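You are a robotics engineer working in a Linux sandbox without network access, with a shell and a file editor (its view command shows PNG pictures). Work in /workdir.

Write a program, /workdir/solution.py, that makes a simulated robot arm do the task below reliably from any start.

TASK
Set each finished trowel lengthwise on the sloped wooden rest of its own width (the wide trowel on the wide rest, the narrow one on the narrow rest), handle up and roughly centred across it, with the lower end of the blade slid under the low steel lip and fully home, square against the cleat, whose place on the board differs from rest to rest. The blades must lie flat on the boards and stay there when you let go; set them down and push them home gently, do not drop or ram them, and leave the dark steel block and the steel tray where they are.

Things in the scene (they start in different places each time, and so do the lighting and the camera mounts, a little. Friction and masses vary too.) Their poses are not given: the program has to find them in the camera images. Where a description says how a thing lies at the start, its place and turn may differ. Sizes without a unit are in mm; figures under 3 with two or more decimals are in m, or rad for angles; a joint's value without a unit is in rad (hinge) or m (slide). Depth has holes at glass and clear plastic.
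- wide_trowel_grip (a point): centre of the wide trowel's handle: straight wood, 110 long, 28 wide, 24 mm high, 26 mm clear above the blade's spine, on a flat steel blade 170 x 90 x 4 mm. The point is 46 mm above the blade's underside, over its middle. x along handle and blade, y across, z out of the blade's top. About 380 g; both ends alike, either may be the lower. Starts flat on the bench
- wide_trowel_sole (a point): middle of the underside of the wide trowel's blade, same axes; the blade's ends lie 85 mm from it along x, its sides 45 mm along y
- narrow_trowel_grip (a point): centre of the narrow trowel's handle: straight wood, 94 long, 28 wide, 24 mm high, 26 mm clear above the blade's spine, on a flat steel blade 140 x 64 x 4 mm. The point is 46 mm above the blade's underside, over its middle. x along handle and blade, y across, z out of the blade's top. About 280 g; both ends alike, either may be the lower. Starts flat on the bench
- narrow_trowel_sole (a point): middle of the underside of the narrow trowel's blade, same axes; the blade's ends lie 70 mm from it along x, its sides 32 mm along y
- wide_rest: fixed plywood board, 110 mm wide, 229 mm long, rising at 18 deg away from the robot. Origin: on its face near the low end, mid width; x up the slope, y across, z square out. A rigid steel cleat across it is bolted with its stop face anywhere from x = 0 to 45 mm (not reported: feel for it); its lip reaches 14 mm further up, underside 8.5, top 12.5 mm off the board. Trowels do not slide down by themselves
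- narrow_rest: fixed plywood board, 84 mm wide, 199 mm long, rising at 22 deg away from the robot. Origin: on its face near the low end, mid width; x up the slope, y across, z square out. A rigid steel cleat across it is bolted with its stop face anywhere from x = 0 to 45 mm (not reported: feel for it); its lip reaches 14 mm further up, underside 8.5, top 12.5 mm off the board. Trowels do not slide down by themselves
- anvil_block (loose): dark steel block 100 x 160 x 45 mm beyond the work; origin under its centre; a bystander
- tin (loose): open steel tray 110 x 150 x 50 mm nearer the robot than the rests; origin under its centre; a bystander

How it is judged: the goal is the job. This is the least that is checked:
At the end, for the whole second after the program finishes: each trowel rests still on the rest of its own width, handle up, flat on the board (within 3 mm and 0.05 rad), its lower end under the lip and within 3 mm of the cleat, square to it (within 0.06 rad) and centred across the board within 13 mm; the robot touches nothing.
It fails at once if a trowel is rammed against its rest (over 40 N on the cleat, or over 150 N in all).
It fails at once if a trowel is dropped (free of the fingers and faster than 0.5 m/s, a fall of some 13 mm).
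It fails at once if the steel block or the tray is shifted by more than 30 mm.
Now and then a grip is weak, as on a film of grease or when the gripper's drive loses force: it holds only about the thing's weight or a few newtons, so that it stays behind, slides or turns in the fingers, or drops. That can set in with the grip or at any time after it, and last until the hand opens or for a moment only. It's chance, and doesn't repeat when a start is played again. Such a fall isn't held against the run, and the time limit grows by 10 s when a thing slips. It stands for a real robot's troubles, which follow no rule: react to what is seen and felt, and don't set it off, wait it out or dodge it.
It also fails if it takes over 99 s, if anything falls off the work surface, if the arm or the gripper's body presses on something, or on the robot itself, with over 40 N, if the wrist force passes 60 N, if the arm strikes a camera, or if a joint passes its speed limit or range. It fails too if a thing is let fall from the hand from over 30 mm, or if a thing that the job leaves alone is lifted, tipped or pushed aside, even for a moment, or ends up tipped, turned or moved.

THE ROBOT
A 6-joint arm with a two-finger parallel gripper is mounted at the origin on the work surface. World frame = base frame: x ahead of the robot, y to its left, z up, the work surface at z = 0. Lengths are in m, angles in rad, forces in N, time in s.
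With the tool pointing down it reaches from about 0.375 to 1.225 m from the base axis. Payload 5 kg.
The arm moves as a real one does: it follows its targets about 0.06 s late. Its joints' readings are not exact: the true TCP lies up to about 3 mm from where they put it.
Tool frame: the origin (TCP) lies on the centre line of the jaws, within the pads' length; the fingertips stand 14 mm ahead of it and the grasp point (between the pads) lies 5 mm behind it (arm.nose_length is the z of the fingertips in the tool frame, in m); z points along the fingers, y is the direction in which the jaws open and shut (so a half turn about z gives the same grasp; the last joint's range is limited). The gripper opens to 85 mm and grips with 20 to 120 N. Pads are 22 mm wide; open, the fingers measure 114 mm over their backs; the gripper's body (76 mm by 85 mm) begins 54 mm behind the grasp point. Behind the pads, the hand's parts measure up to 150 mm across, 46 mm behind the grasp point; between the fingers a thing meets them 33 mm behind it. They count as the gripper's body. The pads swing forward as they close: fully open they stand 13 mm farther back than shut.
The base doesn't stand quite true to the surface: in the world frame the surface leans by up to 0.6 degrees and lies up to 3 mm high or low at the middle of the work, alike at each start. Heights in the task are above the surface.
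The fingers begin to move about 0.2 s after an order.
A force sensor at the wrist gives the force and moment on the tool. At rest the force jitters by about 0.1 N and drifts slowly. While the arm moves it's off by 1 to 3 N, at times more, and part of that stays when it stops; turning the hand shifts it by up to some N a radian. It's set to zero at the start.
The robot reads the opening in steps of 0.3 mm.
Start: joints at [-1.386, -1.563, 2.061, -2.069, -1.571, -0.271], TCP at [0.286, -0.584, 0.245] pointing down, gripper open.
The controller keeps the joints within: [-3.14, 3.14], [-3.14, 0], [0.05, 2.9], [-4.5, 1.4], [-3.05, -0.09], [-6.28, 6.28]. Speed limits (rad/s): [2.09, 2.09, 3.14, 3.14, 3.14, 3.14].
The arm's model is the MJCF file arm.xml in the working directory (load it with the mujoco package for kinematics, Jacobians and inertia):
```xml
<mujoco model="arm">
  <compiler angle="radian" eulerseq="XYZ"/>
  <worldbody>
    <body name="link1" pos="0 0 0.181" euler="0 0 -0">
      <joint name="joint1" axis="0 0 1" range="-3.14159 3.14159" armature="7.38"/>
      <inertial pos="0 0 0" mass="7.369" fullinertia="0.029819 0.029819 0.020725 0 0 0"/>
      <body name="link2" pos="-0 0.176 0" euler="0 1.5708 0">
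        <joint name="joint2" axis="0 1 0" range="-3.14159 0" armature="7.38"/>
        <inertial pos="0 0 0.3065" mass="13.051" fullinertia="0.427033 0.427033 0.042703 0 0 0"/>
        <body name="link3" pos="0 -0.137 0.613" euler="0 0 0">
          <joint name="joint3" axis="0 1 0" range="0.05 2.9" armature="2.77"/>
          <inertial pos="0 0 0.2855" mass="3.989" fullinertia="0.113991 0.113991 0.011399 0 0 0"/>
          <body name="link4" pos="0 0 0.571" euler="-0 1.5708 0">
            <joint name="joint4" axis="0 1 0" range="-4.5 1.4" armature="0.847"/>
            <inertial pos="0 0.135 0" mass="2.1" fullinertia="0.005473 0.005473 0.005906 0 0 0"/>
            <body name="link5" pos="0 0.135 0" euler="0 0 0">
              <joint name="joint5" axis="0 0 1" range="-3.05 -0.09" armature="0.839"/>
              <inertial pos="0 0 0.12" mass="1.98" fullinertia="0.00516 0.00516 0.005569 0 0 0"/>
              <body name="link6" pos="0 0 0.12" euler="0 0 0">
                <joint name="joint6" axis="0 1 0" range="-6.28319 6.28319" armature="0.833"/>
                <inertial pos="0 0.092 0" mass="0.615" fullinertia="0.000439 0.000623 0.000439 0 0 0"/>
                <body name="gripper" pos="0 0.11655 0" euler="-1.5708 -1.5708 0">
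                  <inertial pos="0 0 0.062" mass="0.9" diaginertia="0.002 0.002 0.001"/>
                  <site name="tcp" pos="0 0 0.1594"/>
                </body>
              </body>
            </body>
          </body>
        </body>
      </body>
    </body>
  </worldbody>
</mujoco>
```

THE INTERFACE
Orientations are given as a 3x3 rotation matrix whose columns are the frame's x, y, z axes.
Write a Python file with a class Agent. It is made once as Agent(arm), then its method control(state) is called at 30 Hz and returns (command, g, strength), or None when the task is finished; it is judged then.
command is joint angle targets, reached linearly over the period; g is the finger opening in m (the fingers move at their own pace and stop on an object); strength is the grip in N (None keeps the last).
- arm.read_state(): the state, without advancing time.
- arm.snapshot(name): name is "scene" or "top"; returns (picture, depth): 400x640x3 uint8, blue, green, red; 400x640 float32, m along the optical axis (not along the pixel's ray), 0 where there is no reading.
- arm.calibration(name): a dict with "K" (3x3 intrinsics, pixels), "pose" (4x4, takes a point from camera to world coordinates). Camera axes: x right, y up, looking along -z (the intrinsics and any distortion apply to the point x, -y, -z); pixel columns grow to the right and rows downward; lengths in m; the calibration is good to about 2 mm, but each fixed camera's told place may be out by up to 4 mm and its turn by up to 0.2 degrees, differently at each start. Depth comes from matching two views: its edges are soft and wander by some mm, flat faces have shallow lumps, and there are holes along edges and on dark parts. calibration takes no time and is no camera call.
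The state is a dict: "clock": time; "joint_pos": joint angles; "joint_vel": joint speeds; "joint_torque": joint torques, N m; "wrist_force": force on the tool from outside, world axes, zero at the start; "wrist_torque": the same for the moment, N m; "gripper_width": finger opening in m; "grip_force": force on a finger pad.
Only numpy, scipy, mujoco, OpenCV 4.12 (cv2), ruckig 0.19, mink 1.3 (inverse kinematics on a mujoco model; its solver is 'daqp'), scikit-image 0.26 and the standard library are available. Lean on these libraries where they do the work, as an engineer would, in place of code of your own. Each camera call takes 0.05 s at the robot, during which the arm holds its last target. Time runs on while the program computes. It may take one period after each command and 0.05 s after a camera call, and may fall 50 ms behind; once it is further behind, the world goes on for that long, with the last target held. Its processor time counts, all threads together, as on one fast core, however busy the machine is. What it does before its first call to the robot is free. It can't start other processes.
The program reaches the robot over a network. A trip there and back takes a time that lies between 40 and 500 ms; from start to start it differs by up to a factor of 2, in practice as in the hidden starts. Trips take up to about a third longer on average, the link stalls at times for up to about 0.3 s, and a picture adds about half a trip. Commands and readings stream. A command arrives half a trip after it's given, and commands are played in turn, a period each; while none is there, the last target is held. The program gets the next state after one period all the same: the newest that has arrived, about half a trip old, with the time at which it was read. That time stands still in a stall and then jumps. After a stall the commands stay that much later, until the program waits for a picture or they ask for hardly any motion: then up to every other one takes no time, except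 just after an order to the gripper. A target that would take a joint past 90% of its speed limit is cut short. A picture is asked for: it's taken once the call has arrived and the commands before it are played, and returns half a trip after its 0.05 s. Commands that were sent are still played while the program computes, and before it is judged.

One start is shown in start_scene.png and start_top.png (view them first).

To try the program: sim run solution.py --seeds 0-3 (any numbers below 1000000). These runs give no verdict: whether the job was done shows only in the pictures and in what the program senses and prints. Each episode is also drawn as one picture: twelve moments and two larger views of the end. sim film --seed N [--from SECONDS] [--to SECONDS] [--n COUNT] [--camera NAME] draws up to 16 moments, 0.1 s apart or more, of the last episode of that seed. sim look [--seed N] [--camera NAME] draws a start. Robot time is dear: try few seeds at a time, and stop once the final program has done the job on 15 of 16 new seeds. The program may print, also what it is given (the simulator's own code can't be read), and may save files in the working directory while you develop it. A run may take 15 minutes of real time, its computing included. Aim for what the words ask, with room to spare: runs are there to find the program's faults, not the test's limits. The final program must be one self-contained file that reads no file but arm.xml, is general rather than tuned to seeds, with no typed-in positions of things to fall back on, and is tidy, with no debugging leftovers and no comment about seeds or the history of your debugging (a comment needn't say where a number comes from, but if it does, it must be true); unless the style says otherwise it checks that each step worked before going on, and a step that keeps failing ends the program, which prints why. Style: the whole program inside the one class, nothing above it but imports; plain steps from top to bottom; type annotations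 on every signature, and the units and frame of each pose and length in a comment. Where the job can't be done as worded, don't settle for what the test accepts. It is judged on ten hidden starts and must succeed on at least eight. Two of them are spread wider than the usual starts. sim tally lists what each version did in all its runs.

```bash
cd /workdir; ls -la; cat arm.xml | head -5; sim --help; nproc
```

View /workdir/start_scene.png

View /workdir/start_top.png

```text
total 672
drwxr-xr-x  3 agent agent   4096 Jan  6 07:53 .
drwxr-xr-x 23 root  root    4096 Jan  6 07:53 ..
-rw-r--r--  1 agent agent   1916 Jan  1  1970 arm.xml
drwxr-xr-x  2 agent agent   4096 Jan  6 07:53 pics
-rw-r--r--  1 agent agent 358273 Jan  1  1970 start_scene.png
-rw-r--r--  1 agent agent 311244 Jan  1  1970 start_top.png
<mujoco model="arm">
  <compiler angle="radian" eulerseq="XYZ"/>
  <worldbody>
    <body name="link1" pos="0 0 0.181" euler="0 0 -0">
      <joint name="joint1" axis="0 0 1" range="-3.14159 3.14159" armature="7.38"/>
usage: sim [-h] {run,look,film,tally} ...

positional arguments:
  {run,look,film,tally}

options:
  -h, --help            show this help message and exit
4
```

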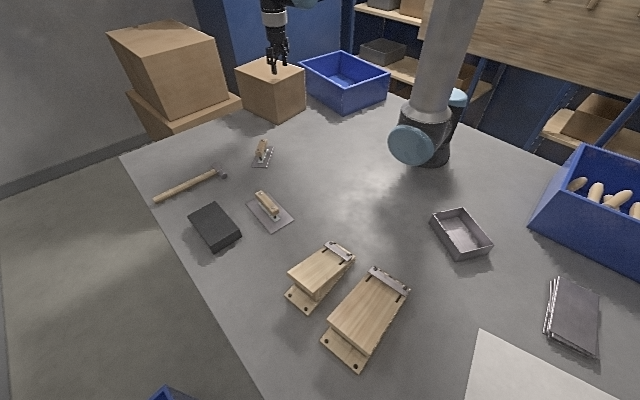

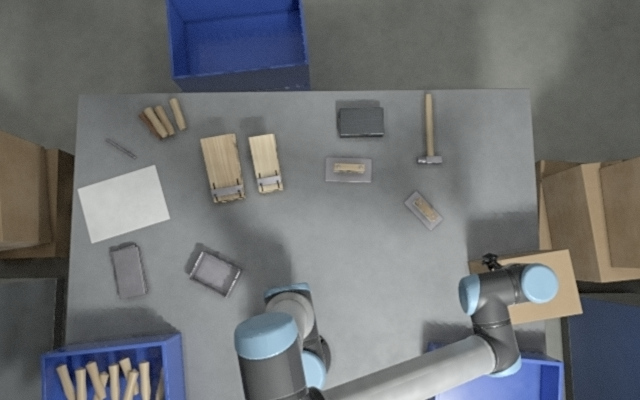

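```bash
cd /workdir; for c in run look film tally; do sim $c --help; done; ls pics; python3 -c "import matplotlib; print(matplotlib.__version__)"; python3 -V
mkdir -p data
cat > grab.py <<'E'
import numpy as np, pickle, time, os
class Agent:
    def __init__(s, arm):
        s.arm=arm
        print([a for a in dir(arm) if not a.startswith('_')], arm.nose_length)
    def control(s, st):
        print(st)
        d={'st':st}
        for n in ('top','scene'):
            d[n]=[s.arm.snapshot(n) for _ in range(3)]
            d[n+'_cal']=s.arm.calibration(n)
            print(d[n+'_cal'], s.arm.read_state()['clock'])
        pickle.dump(d,open('/workdir/data/g%d.pkl'%time.time_ns(),'wb'))
        return None
E
time sim run grab.py --seeds 0-3; ls data pics
```

```text
usage: sim run [-h] [--seeds SEEDS] [--film] program

positional arguments:
  program

options:
  -h, --help     show this help message and exit
  --seeds SEEDS
  --film
usage: sim look [-h] [--seed SEED] [--camera CAMERA]

options:
  -h, --help       show this help message and exit
  --seed SEED
  --camera CAMERA
usage: sim film [-h] [--seed SEED] [--from START] [--to STOP] [--n N]
                [--camera CAMERA]

options:
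  -h, --help       show this help message and exit
  --seed SEED
  --from START
  --to STOP
  --n N
  --camera CAMERA
usage: sim tally [-h] [program]

positional arguments:
  program

options:
  -h, --help  show this help message and exit
Python 3.13.15
seed 0: ran (3.23 s)
  peaks (forces smoothed over 0.04 s; joint_speed as a share of its limit): {'wrist_N': 0.04, 'joint_speed': 0.0}
  printed:
    ['IKError', 'calibration', 'nose_length', 'read_state', 'snapshot'] 0.014
    {'clock': 0.0, 'joint_pos': array([-1.38600478, -1.56330243,  2.06120895, -2.06879829, -1.57080006,
           -0.27101241]), 'joint_vel': array([ 0.00021992, -0.00028642, -0.00072829, -0.00034711, -0.0003042 ,
           -0.00022785]), 'joint_torque': array([-1.10240385e-01, -4.17428045e+01, -4.16277871e+01, -4.14191887e+00,
           -4.63923239e-04,  5.32004806e-03]), 'wrist_force': array([0., 0., 0.]), 'wrist_torque': array([-6.54617779e-05, -9.21068128e-04,  5.57163690e-04]), 'grip_force': 0.0, 'gripper_width': 0.085544}
    {'K': array([[463.27107416,   0.        , 315.108611  ],
           [  0.        , 463.27107416, 200.7648204 ],
           [  0.        ,   0.        ,   1.        ]]), 'pose': array([[-0.00590487,  0.98979715, -0.14236128,  0.3384965 ],
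           [-0.99997267, -0.0064781 , -0.00356344, -0.06798866],
           [-0.00444931,  0.14233635,  0.98980835,  1.65505093],
           [ 0.        ,  0.        ,  0.        ,  1.        ]])} 0.8667
    {'K': array([[273.23923183,   0.        , 318.78108331],
           [  0.        , 273.23923183, 199.53304916],
           [  0.        ,   0.        ,   1.        ]]), 'pose': array([[-0.80135796, -0.44403189,  0.40082552,  0.91067558],
           [ 0.59806623, -0.60808646,  0.52206096,  0.41551004],
           [ 0.01192486,  0.65807792,  0.7528554 ,  0.71662661],
           [ 0.        ,  0.        ,  0.        ,  1.        ]])} 1.8417
seed 1: ran (3.08 s)
  peaks (forces smoothed over 0.04 s; joint_speed as a share of its limit): {'wrist_N': 0.04, 'joint_speed': 0.0}
  printed:
    ['IKError', 'calibration', 'nose_length', 'read_state', 'snapshot'] 0.014
    {'clock': 0.0, 'joint_pos': array([-1.38599903, -1.56329717,  2.06120093, -2.06880401, -1.57079843,
           -0.27099722]), 'joint_vel': array([-2.62315764e-04,  5.35237007e-05, -6.25438113e-04, -8.59013055e-05,
            1.03770790e-03,  3.80617388e-04]), 'joint_torque': array([-1.07346874e-01, -4.17603015e+01, -4.16211831e+01, -4.13993731e+00,
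            1.42807638e-02,  1.24083581e-02]), 'wrist_force': array([0., 0., 0.]), 'wrist_torque': array([0.0106757 , 0.00711673, 0.00402272]), 'grip_force': 0.0, 'gripper_width': 0.085544}
    {'K': array([[463.27107416,   0.        , 315.108611  ],
           [  0.        , 463.27107416, 200.7648204 ],
           [  0.        ,   0.        ,   1.        ]]), 'pose': array([[-0.02005792,  0.98876039, -0.14815726,  0.32352726],
           [-0.99975766, -0.02118031, -0.00600165, -0.05829253],
           [-0.00907221,  0.14800097,  0.9889456 ,  1.67779233],
           [ 0.        ,  0.        ,  0.        ,  1.        ]])} 0.8083
    {'K': array([[273.23923183,   0.        , 318.78108331],
           [  0.        , 273.23923183, 199.53304916],
           [  0.        ,   0.        ,   1.        ]]), 'pose': array([[-0.77782267, -0.46571588,  0.42201969,  0.91250202],
           [ 0.62839524, -0.58756982,  0.50978537,  0.39370752],
           [ 0.01055089,  0.66171778,  0.74967877,  0.68004503],
           [ 0.        ,  0.        ,  0.        ,  1.        ]])} 1.7
seed 2: ran (3.93 s)
  peaks (forces smoothed over 0.04 s; joint_speed as a share of its limit): {'wrist_N': 0.04, 'joint_speed': 0.0}
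  printed:
    ['IKError', 'calibration', 'nose_length', 'read_state', 'snapshot'] 0.014
    {'clock': 0.0, 'joint_pos': array([-1.3859913 , -1.56329697,  2.06120463, -2.06879883, -1.57080468,
           -0.2709926 ]), 'joint_vel': array([-0.00034928, -0.00038187,  0.00041351,  0.00019473,  0.00069981,
           -0.00074062]), 'joint_torque': array([-1.10192451e-01, -4.17720632e+01, -4.16283086e+01, -4.14218487e+00,
            7.46813367e-04, -9.62874709e-03]), 'wrist_force': array([0., 0., 0.]), 'wrist_torque': array([-0.00016388,  0.00155095,  0.00116956]), 'grip_force': 0.0, 'gripper_width': 0.085544}
    {'K': array([[463.27107416,   0.        , 315.108611  ],
           [  0.        , 463.27107416, 200.7648204 ],
           [  0.        ,   0.        ,   1.        ]]), 'pose': array([[ 0.01486203,  0.98925739, -0.14542676,  0.33321203],
           [-0.99977931,  0.01686208,  0.0125299 , -0.0403974 ],
           [ 0.0148475 ,  0.14520844,  0.98928967,  1.68093607],
           [ 0.        ,  0.        ,  0.        ,  1.        ]])} 1.1917
    {'K': array([[273.23923183,   0.        , 318.78108331],
           [  0.        , 273.23923183, 199.53304916],
           [  0.        ,   0.        ,   1.        ]]), 'pose': array([[-0.79331103, -0.45613392,  0.40323623,  0.93059063],
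           [ 0.60868682, -0.58056001,  0.54078686,  0.42012113],
           [-0.0125684 ,  0.67445676,  0.73820737,  0.70434777],
           [ 0.        ,  0.        ,  0.        ,  1.        ]])} 2.5
seed 3: ran (3.7 s)
  peaks (forces smoothed over 0.04 s; joint_speed as a share of its limit): {'wrist_N': 0.04, 'joint_speed': 0.0}
  printed:
    ['IKError', 'calibration', 'nose_length', 'read_state', 'snapshot'] 0.014
    {'clock': 0.0, 'joint_pos': array([-1.38599687, -1.563298  ,  2.06119889, -2.06879948, -1.5707907 ,
           -0.27100024]), 'joint_vel': array([-4.64121066e-04,  2.79019738e-04,  4.63714312e-05,  3.33542700e-04,
            1.39500926e-04, -5.76855613e-04]), 'joint_torque': array([-1.21360225e-01, -4.17918241e+01, -4.16313146e+01, -4.12721516e+00,
            7.04330383e-03, -1.93070686e-03]), 'wrist_force': array([0., 0., 0.]), 'wrist_torque': array([-0.00840439,  0.00131636,  0.00640688]), 'grip_force': 0.0, 'gripper_width': 0.085544}
    {'K': array([[463.27107416,   0.        , 315.108611  ],
           [  0.        , 463.27107416, 200.7648204 ],
           [  0.        ,   0.        ,   1.        ]]), 'pose': array([[ 0.02315573,  0.99202733, -0.12387728,  0.34647801],
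           [-0.99968314,  0.02175276, -0.01266627, -0.05732695],
           [-0.00987061,  0.12413132,  0.9922167 ,  1.68214079],
           [ 0.        ,  0.        ,  0.        ,  1.        ]])} 1.0833
    {'K': array([[273.23923183,   0.        , 318.78108331],
           [  0.        , 273.23923183, 199.53304916],
           [  0.        ,   0.        ,   1.        ]]), 'pose': array([[-7.90023776e-01, -4.57951692e-01,  4.07606037e-01,
             9.29166725e-01],
           [ 6.13076204e-01, -5.90079715e-01,  5.25303243e-01,
             4.04222878e-01],
           [-4.34550455e-05,  6.64895614e-01,  7.46936290e-01,
             7.05396782e-01],
           [ 0.00000000e+00,  0.00000000e+00,  0.00000000e+00,
             1.00000000e+00]])} 2.2833
4 run
data:
g1799222076542262236.pkl
g1799222076584781999.pkl
g1799222077132229235.pkl
g1799222077140486827.pkl

pics:
Traceback (most recent call last):
  File "<string>", line 1, in <module>
    import matplotlib; print(matplotlib.__version__)
    ^^^^^^^^^^^^^^^^^
ModuleNotFoundError: No module named 'matplotlib'

real	0m6.004s
user	0m0.024s
sys	0m0.004s
```

```bash
cd /workdir; sim look --seed 5; sim look --seed 6 --camera top; ls pics
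cat > viz.py <<'E'
import numpy as np, cv2, pickle, glob
def cloud(dep,cal):
    K=cal['K'];T=cal['pose']
    v,u=np.mgrid[:400,:640]
    p=np.stack([(u-K[0,2])/K[0,0]*dep,-(v-K[1,2])/K[1,1]*dep,-dep],-1)
    return p@T[:3,:3].T+T[:3,3]
if __name__=='__main__':
  for i,f in enumerate(sorted(glob.glob('data/g*.pkl'))):
    d=pickle.load(open(f,'rb'))
    rows=[]
    for n in('top','scene'):
        im,dep=d[n][0]
        P=cloud(dep,d[n+'_cal'])
        h=cv2.applyColorMap(np.clip((P[...,2]+.01)/.13*255,0,255).astype(np.uint8),cv2.COLORMAP_TURBO);h[dep==0]=0
        if n=='top': sl=np.s_[70:320,120:520]
        else: sl=np.s_[120:395,100:540]
        rows.append(np.hstack([cv2.resize(x[sl],(1000,625),interpolation=cv2.INTER_NEAREST) for x in(im,h)]))
        a,b=d[n][0][1],d[n][1][1]; m=(a>0)&(b>0)&(abs(P[...,2])<.01)
        print(n,np.std((a-b)[m]),np.median(abs(a-b)[m]), np.std(P[...,2][m]))
    cv2.imwrite(f'pics/v{i}.png',np.vstack(rows))
E
python3 viz.py
```

View /workdir/pics/v0.png

View /workdir/pics/v2.png

```text
picture: /workdir/pics/look_1.png
picture: /workdir/pics/look_2.png
look_1.png
look_2.png
top 0.0063457247 0.0042619705 0.004765300602491985
scene 0.0028754708 0.0015429258 0.0034973603983995453
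top 0.00611275 0.0040494204 0.004926235474103824
scene 0.0032873135 0.0016171932 0.004256516904956789
top 0.0061761416 0.004132986 0.0039816527951985195
scene 0.0031754626 0.0016498566 0.002827264844950069
top 0.006243913 0.004214883 0.004162386355415207
scene 0.0029294284 0.0015851855 0.003849005175651609
```

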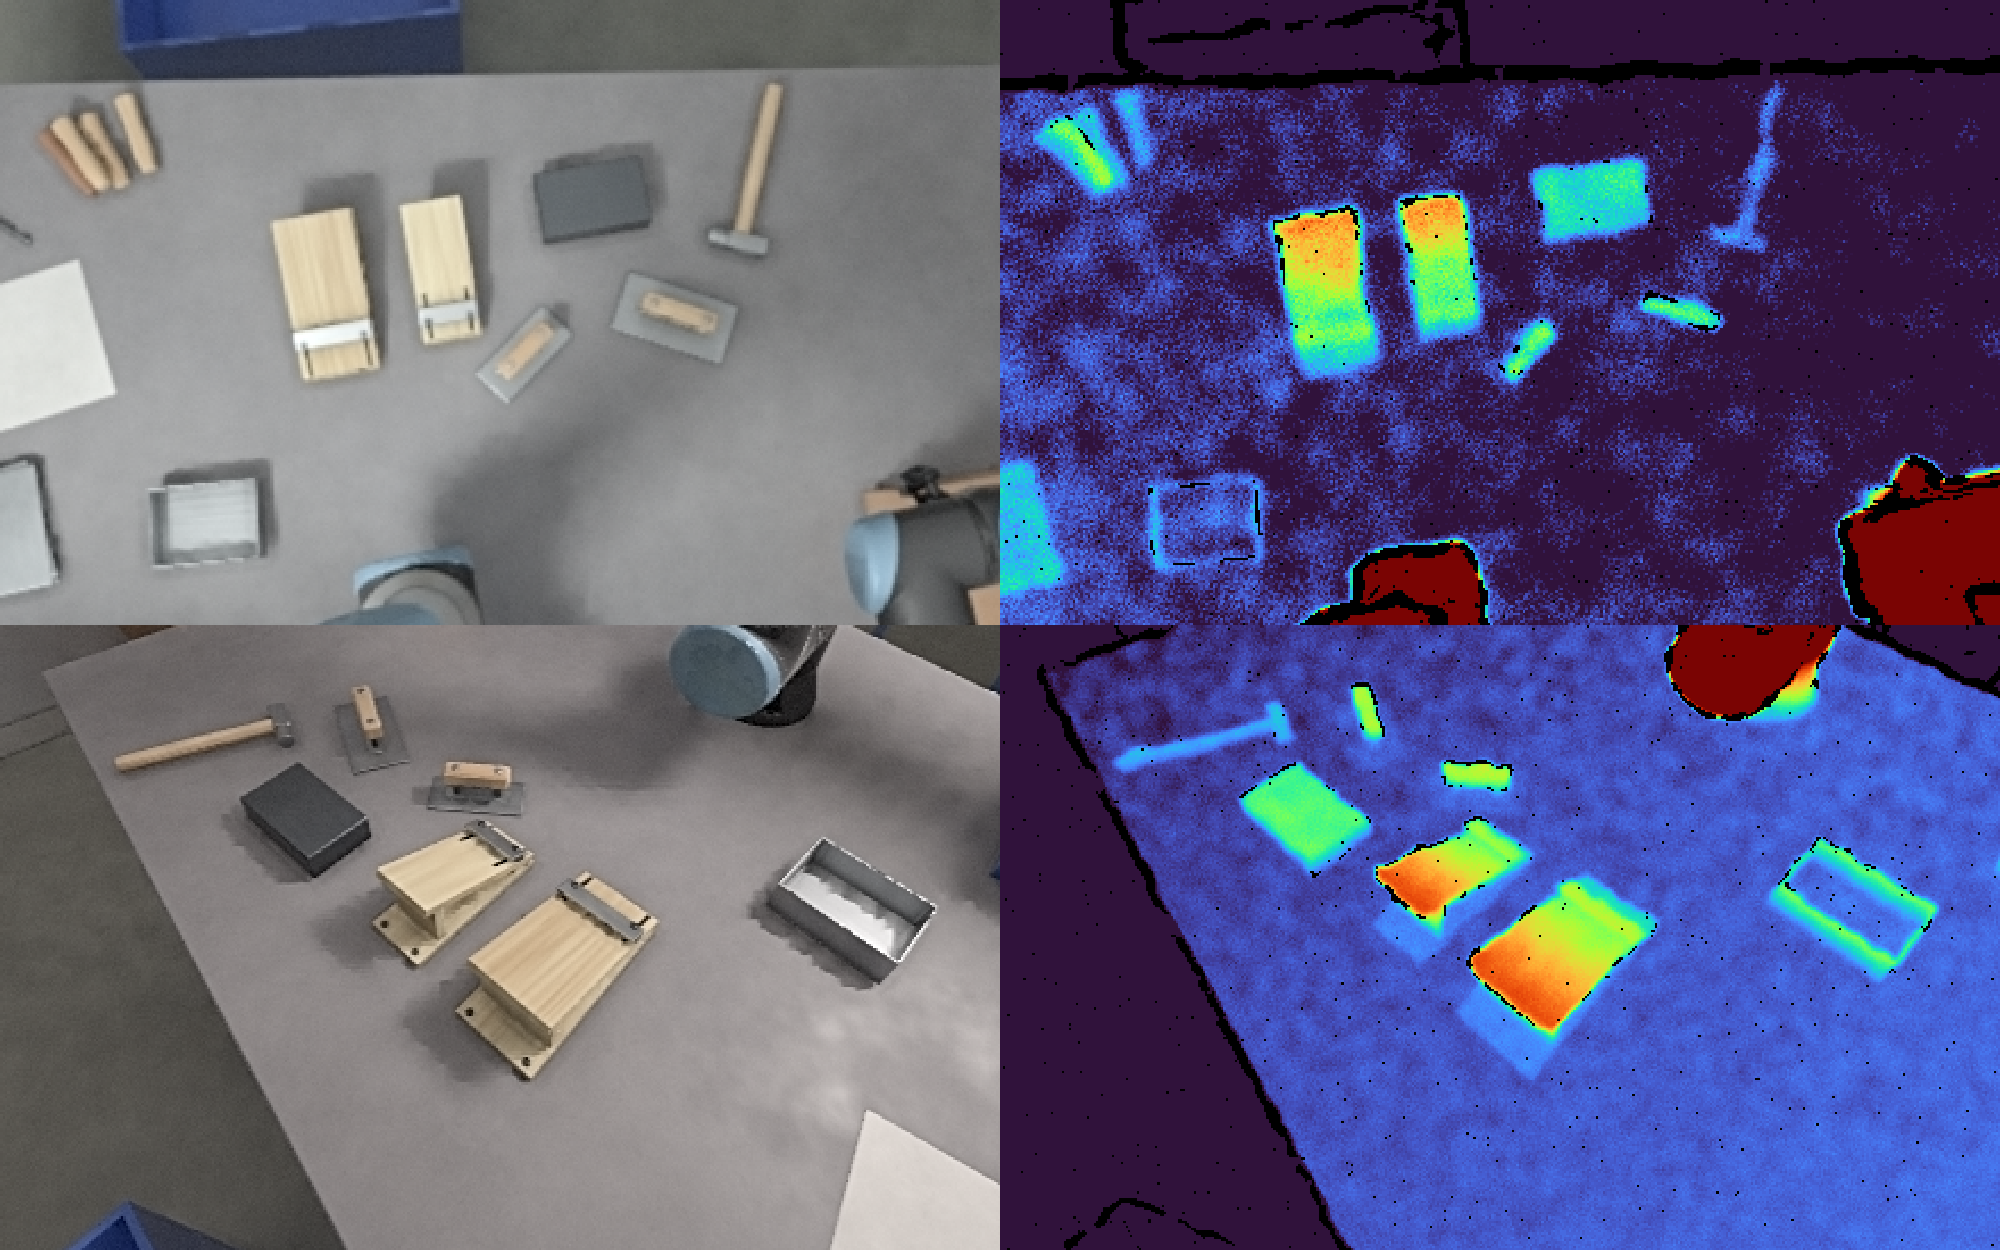

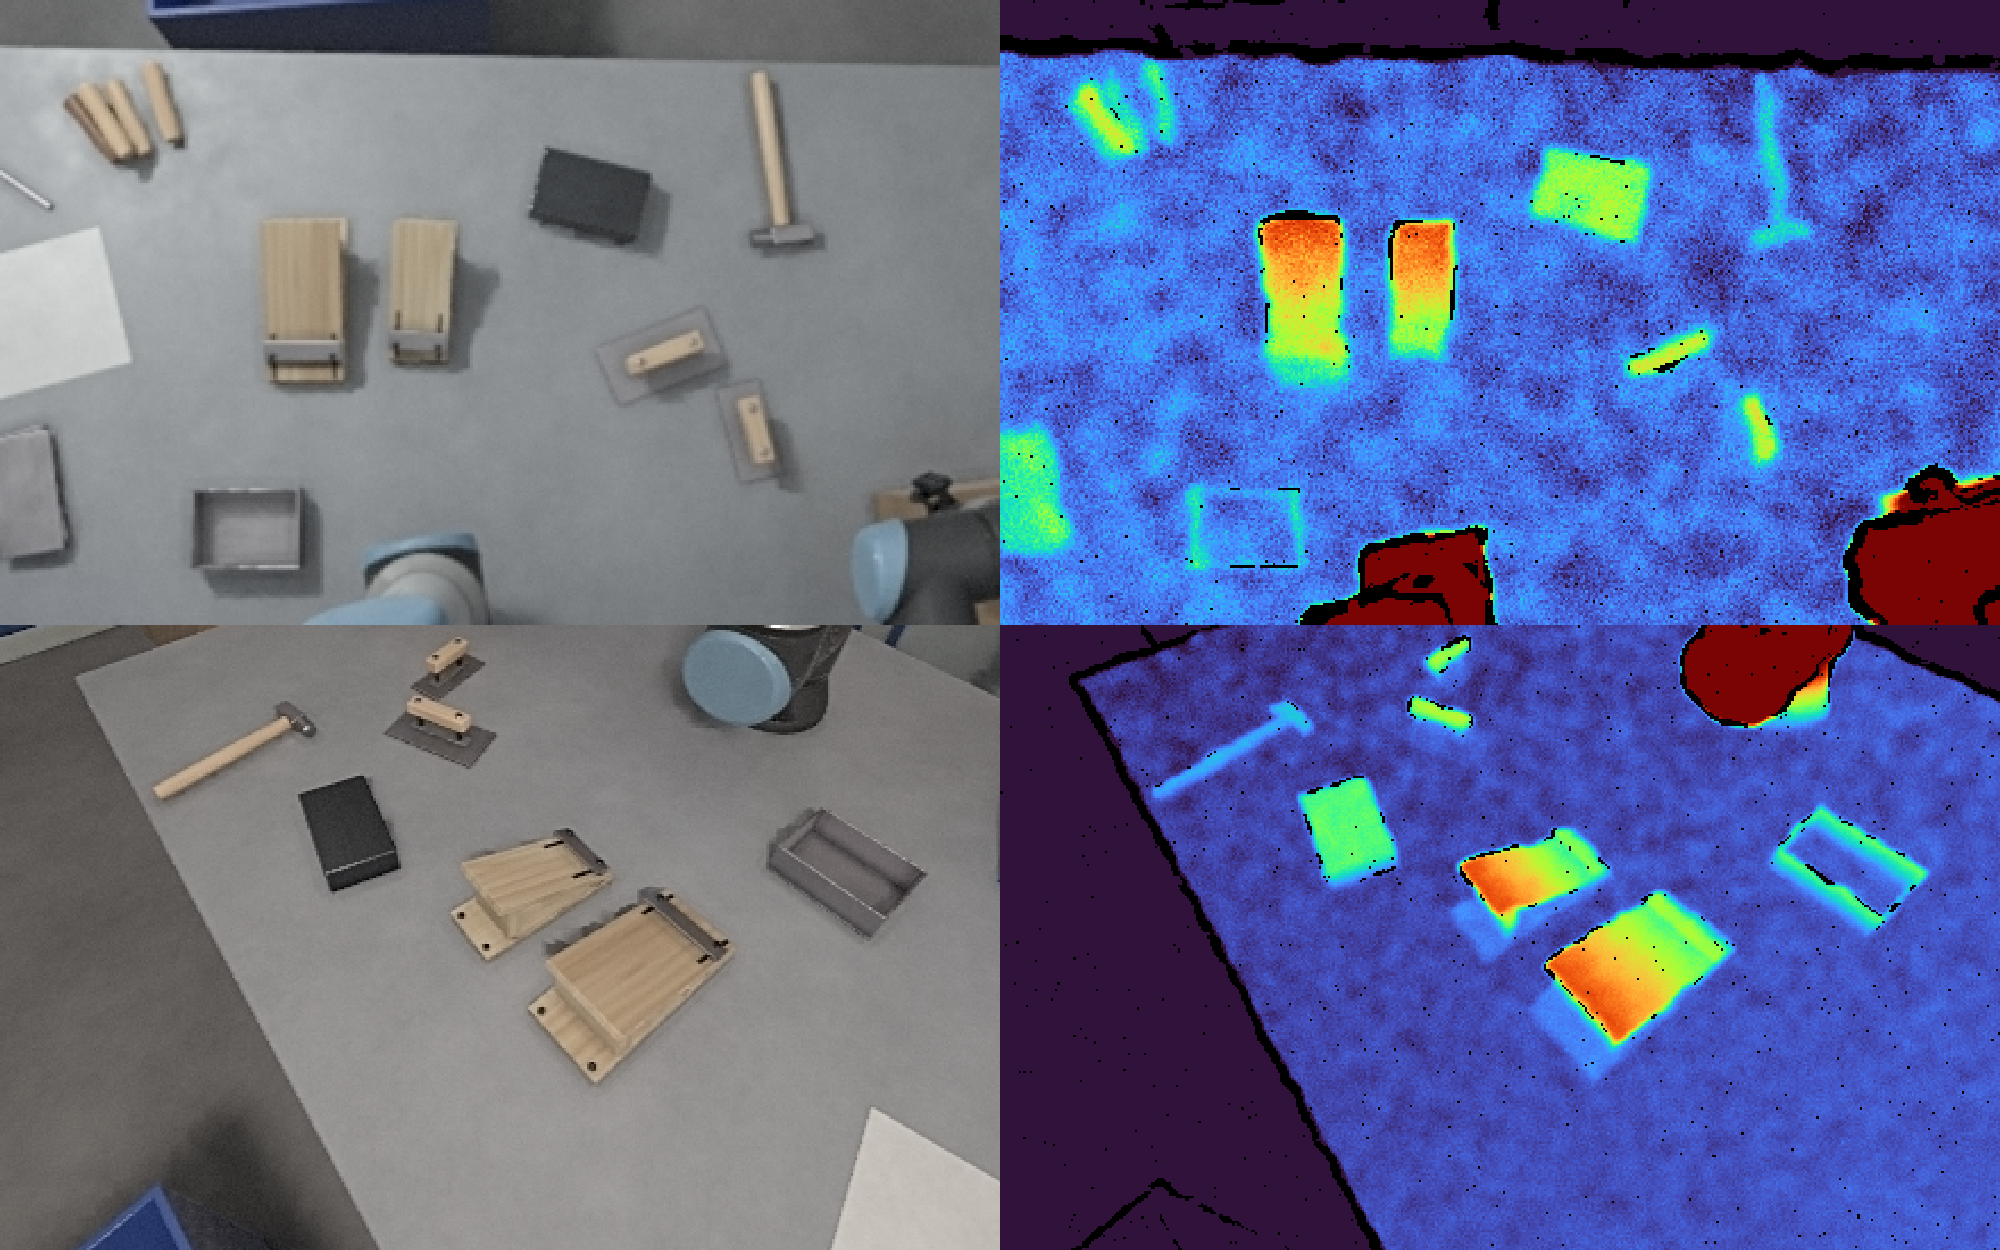

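```bash
cd /workdir; cat > z.py <<'E'
import numpy as np, cv2, pickle, glob
rows=[]
for i,f in enumerate(sorted(glob.glob('data/g*.pkl'))[1::2]):
    d=pickle.load(open(f,'rb'))
    a=np.mean([x[0] for x in d['top']],0).astype(np.uint8)[120:270,200:460]
    b=np.mean([x[0] for x in d['scene']],0).astype(np.uint8)[120:380,200:440]
    rows.append(np.hstack([cv2.resize(a,(1300,750),interpolation=cv2.INTER_CUBIC),cv2.resize(b,(692,750),interpolation=cv2.INTER_CUBIC)]))
cv2.imwrite('pics/z.png',np.vstack(rows))
E
python3 z.py
```

View /workdir/pics/z.png

View /workdir/pics/look_1.png

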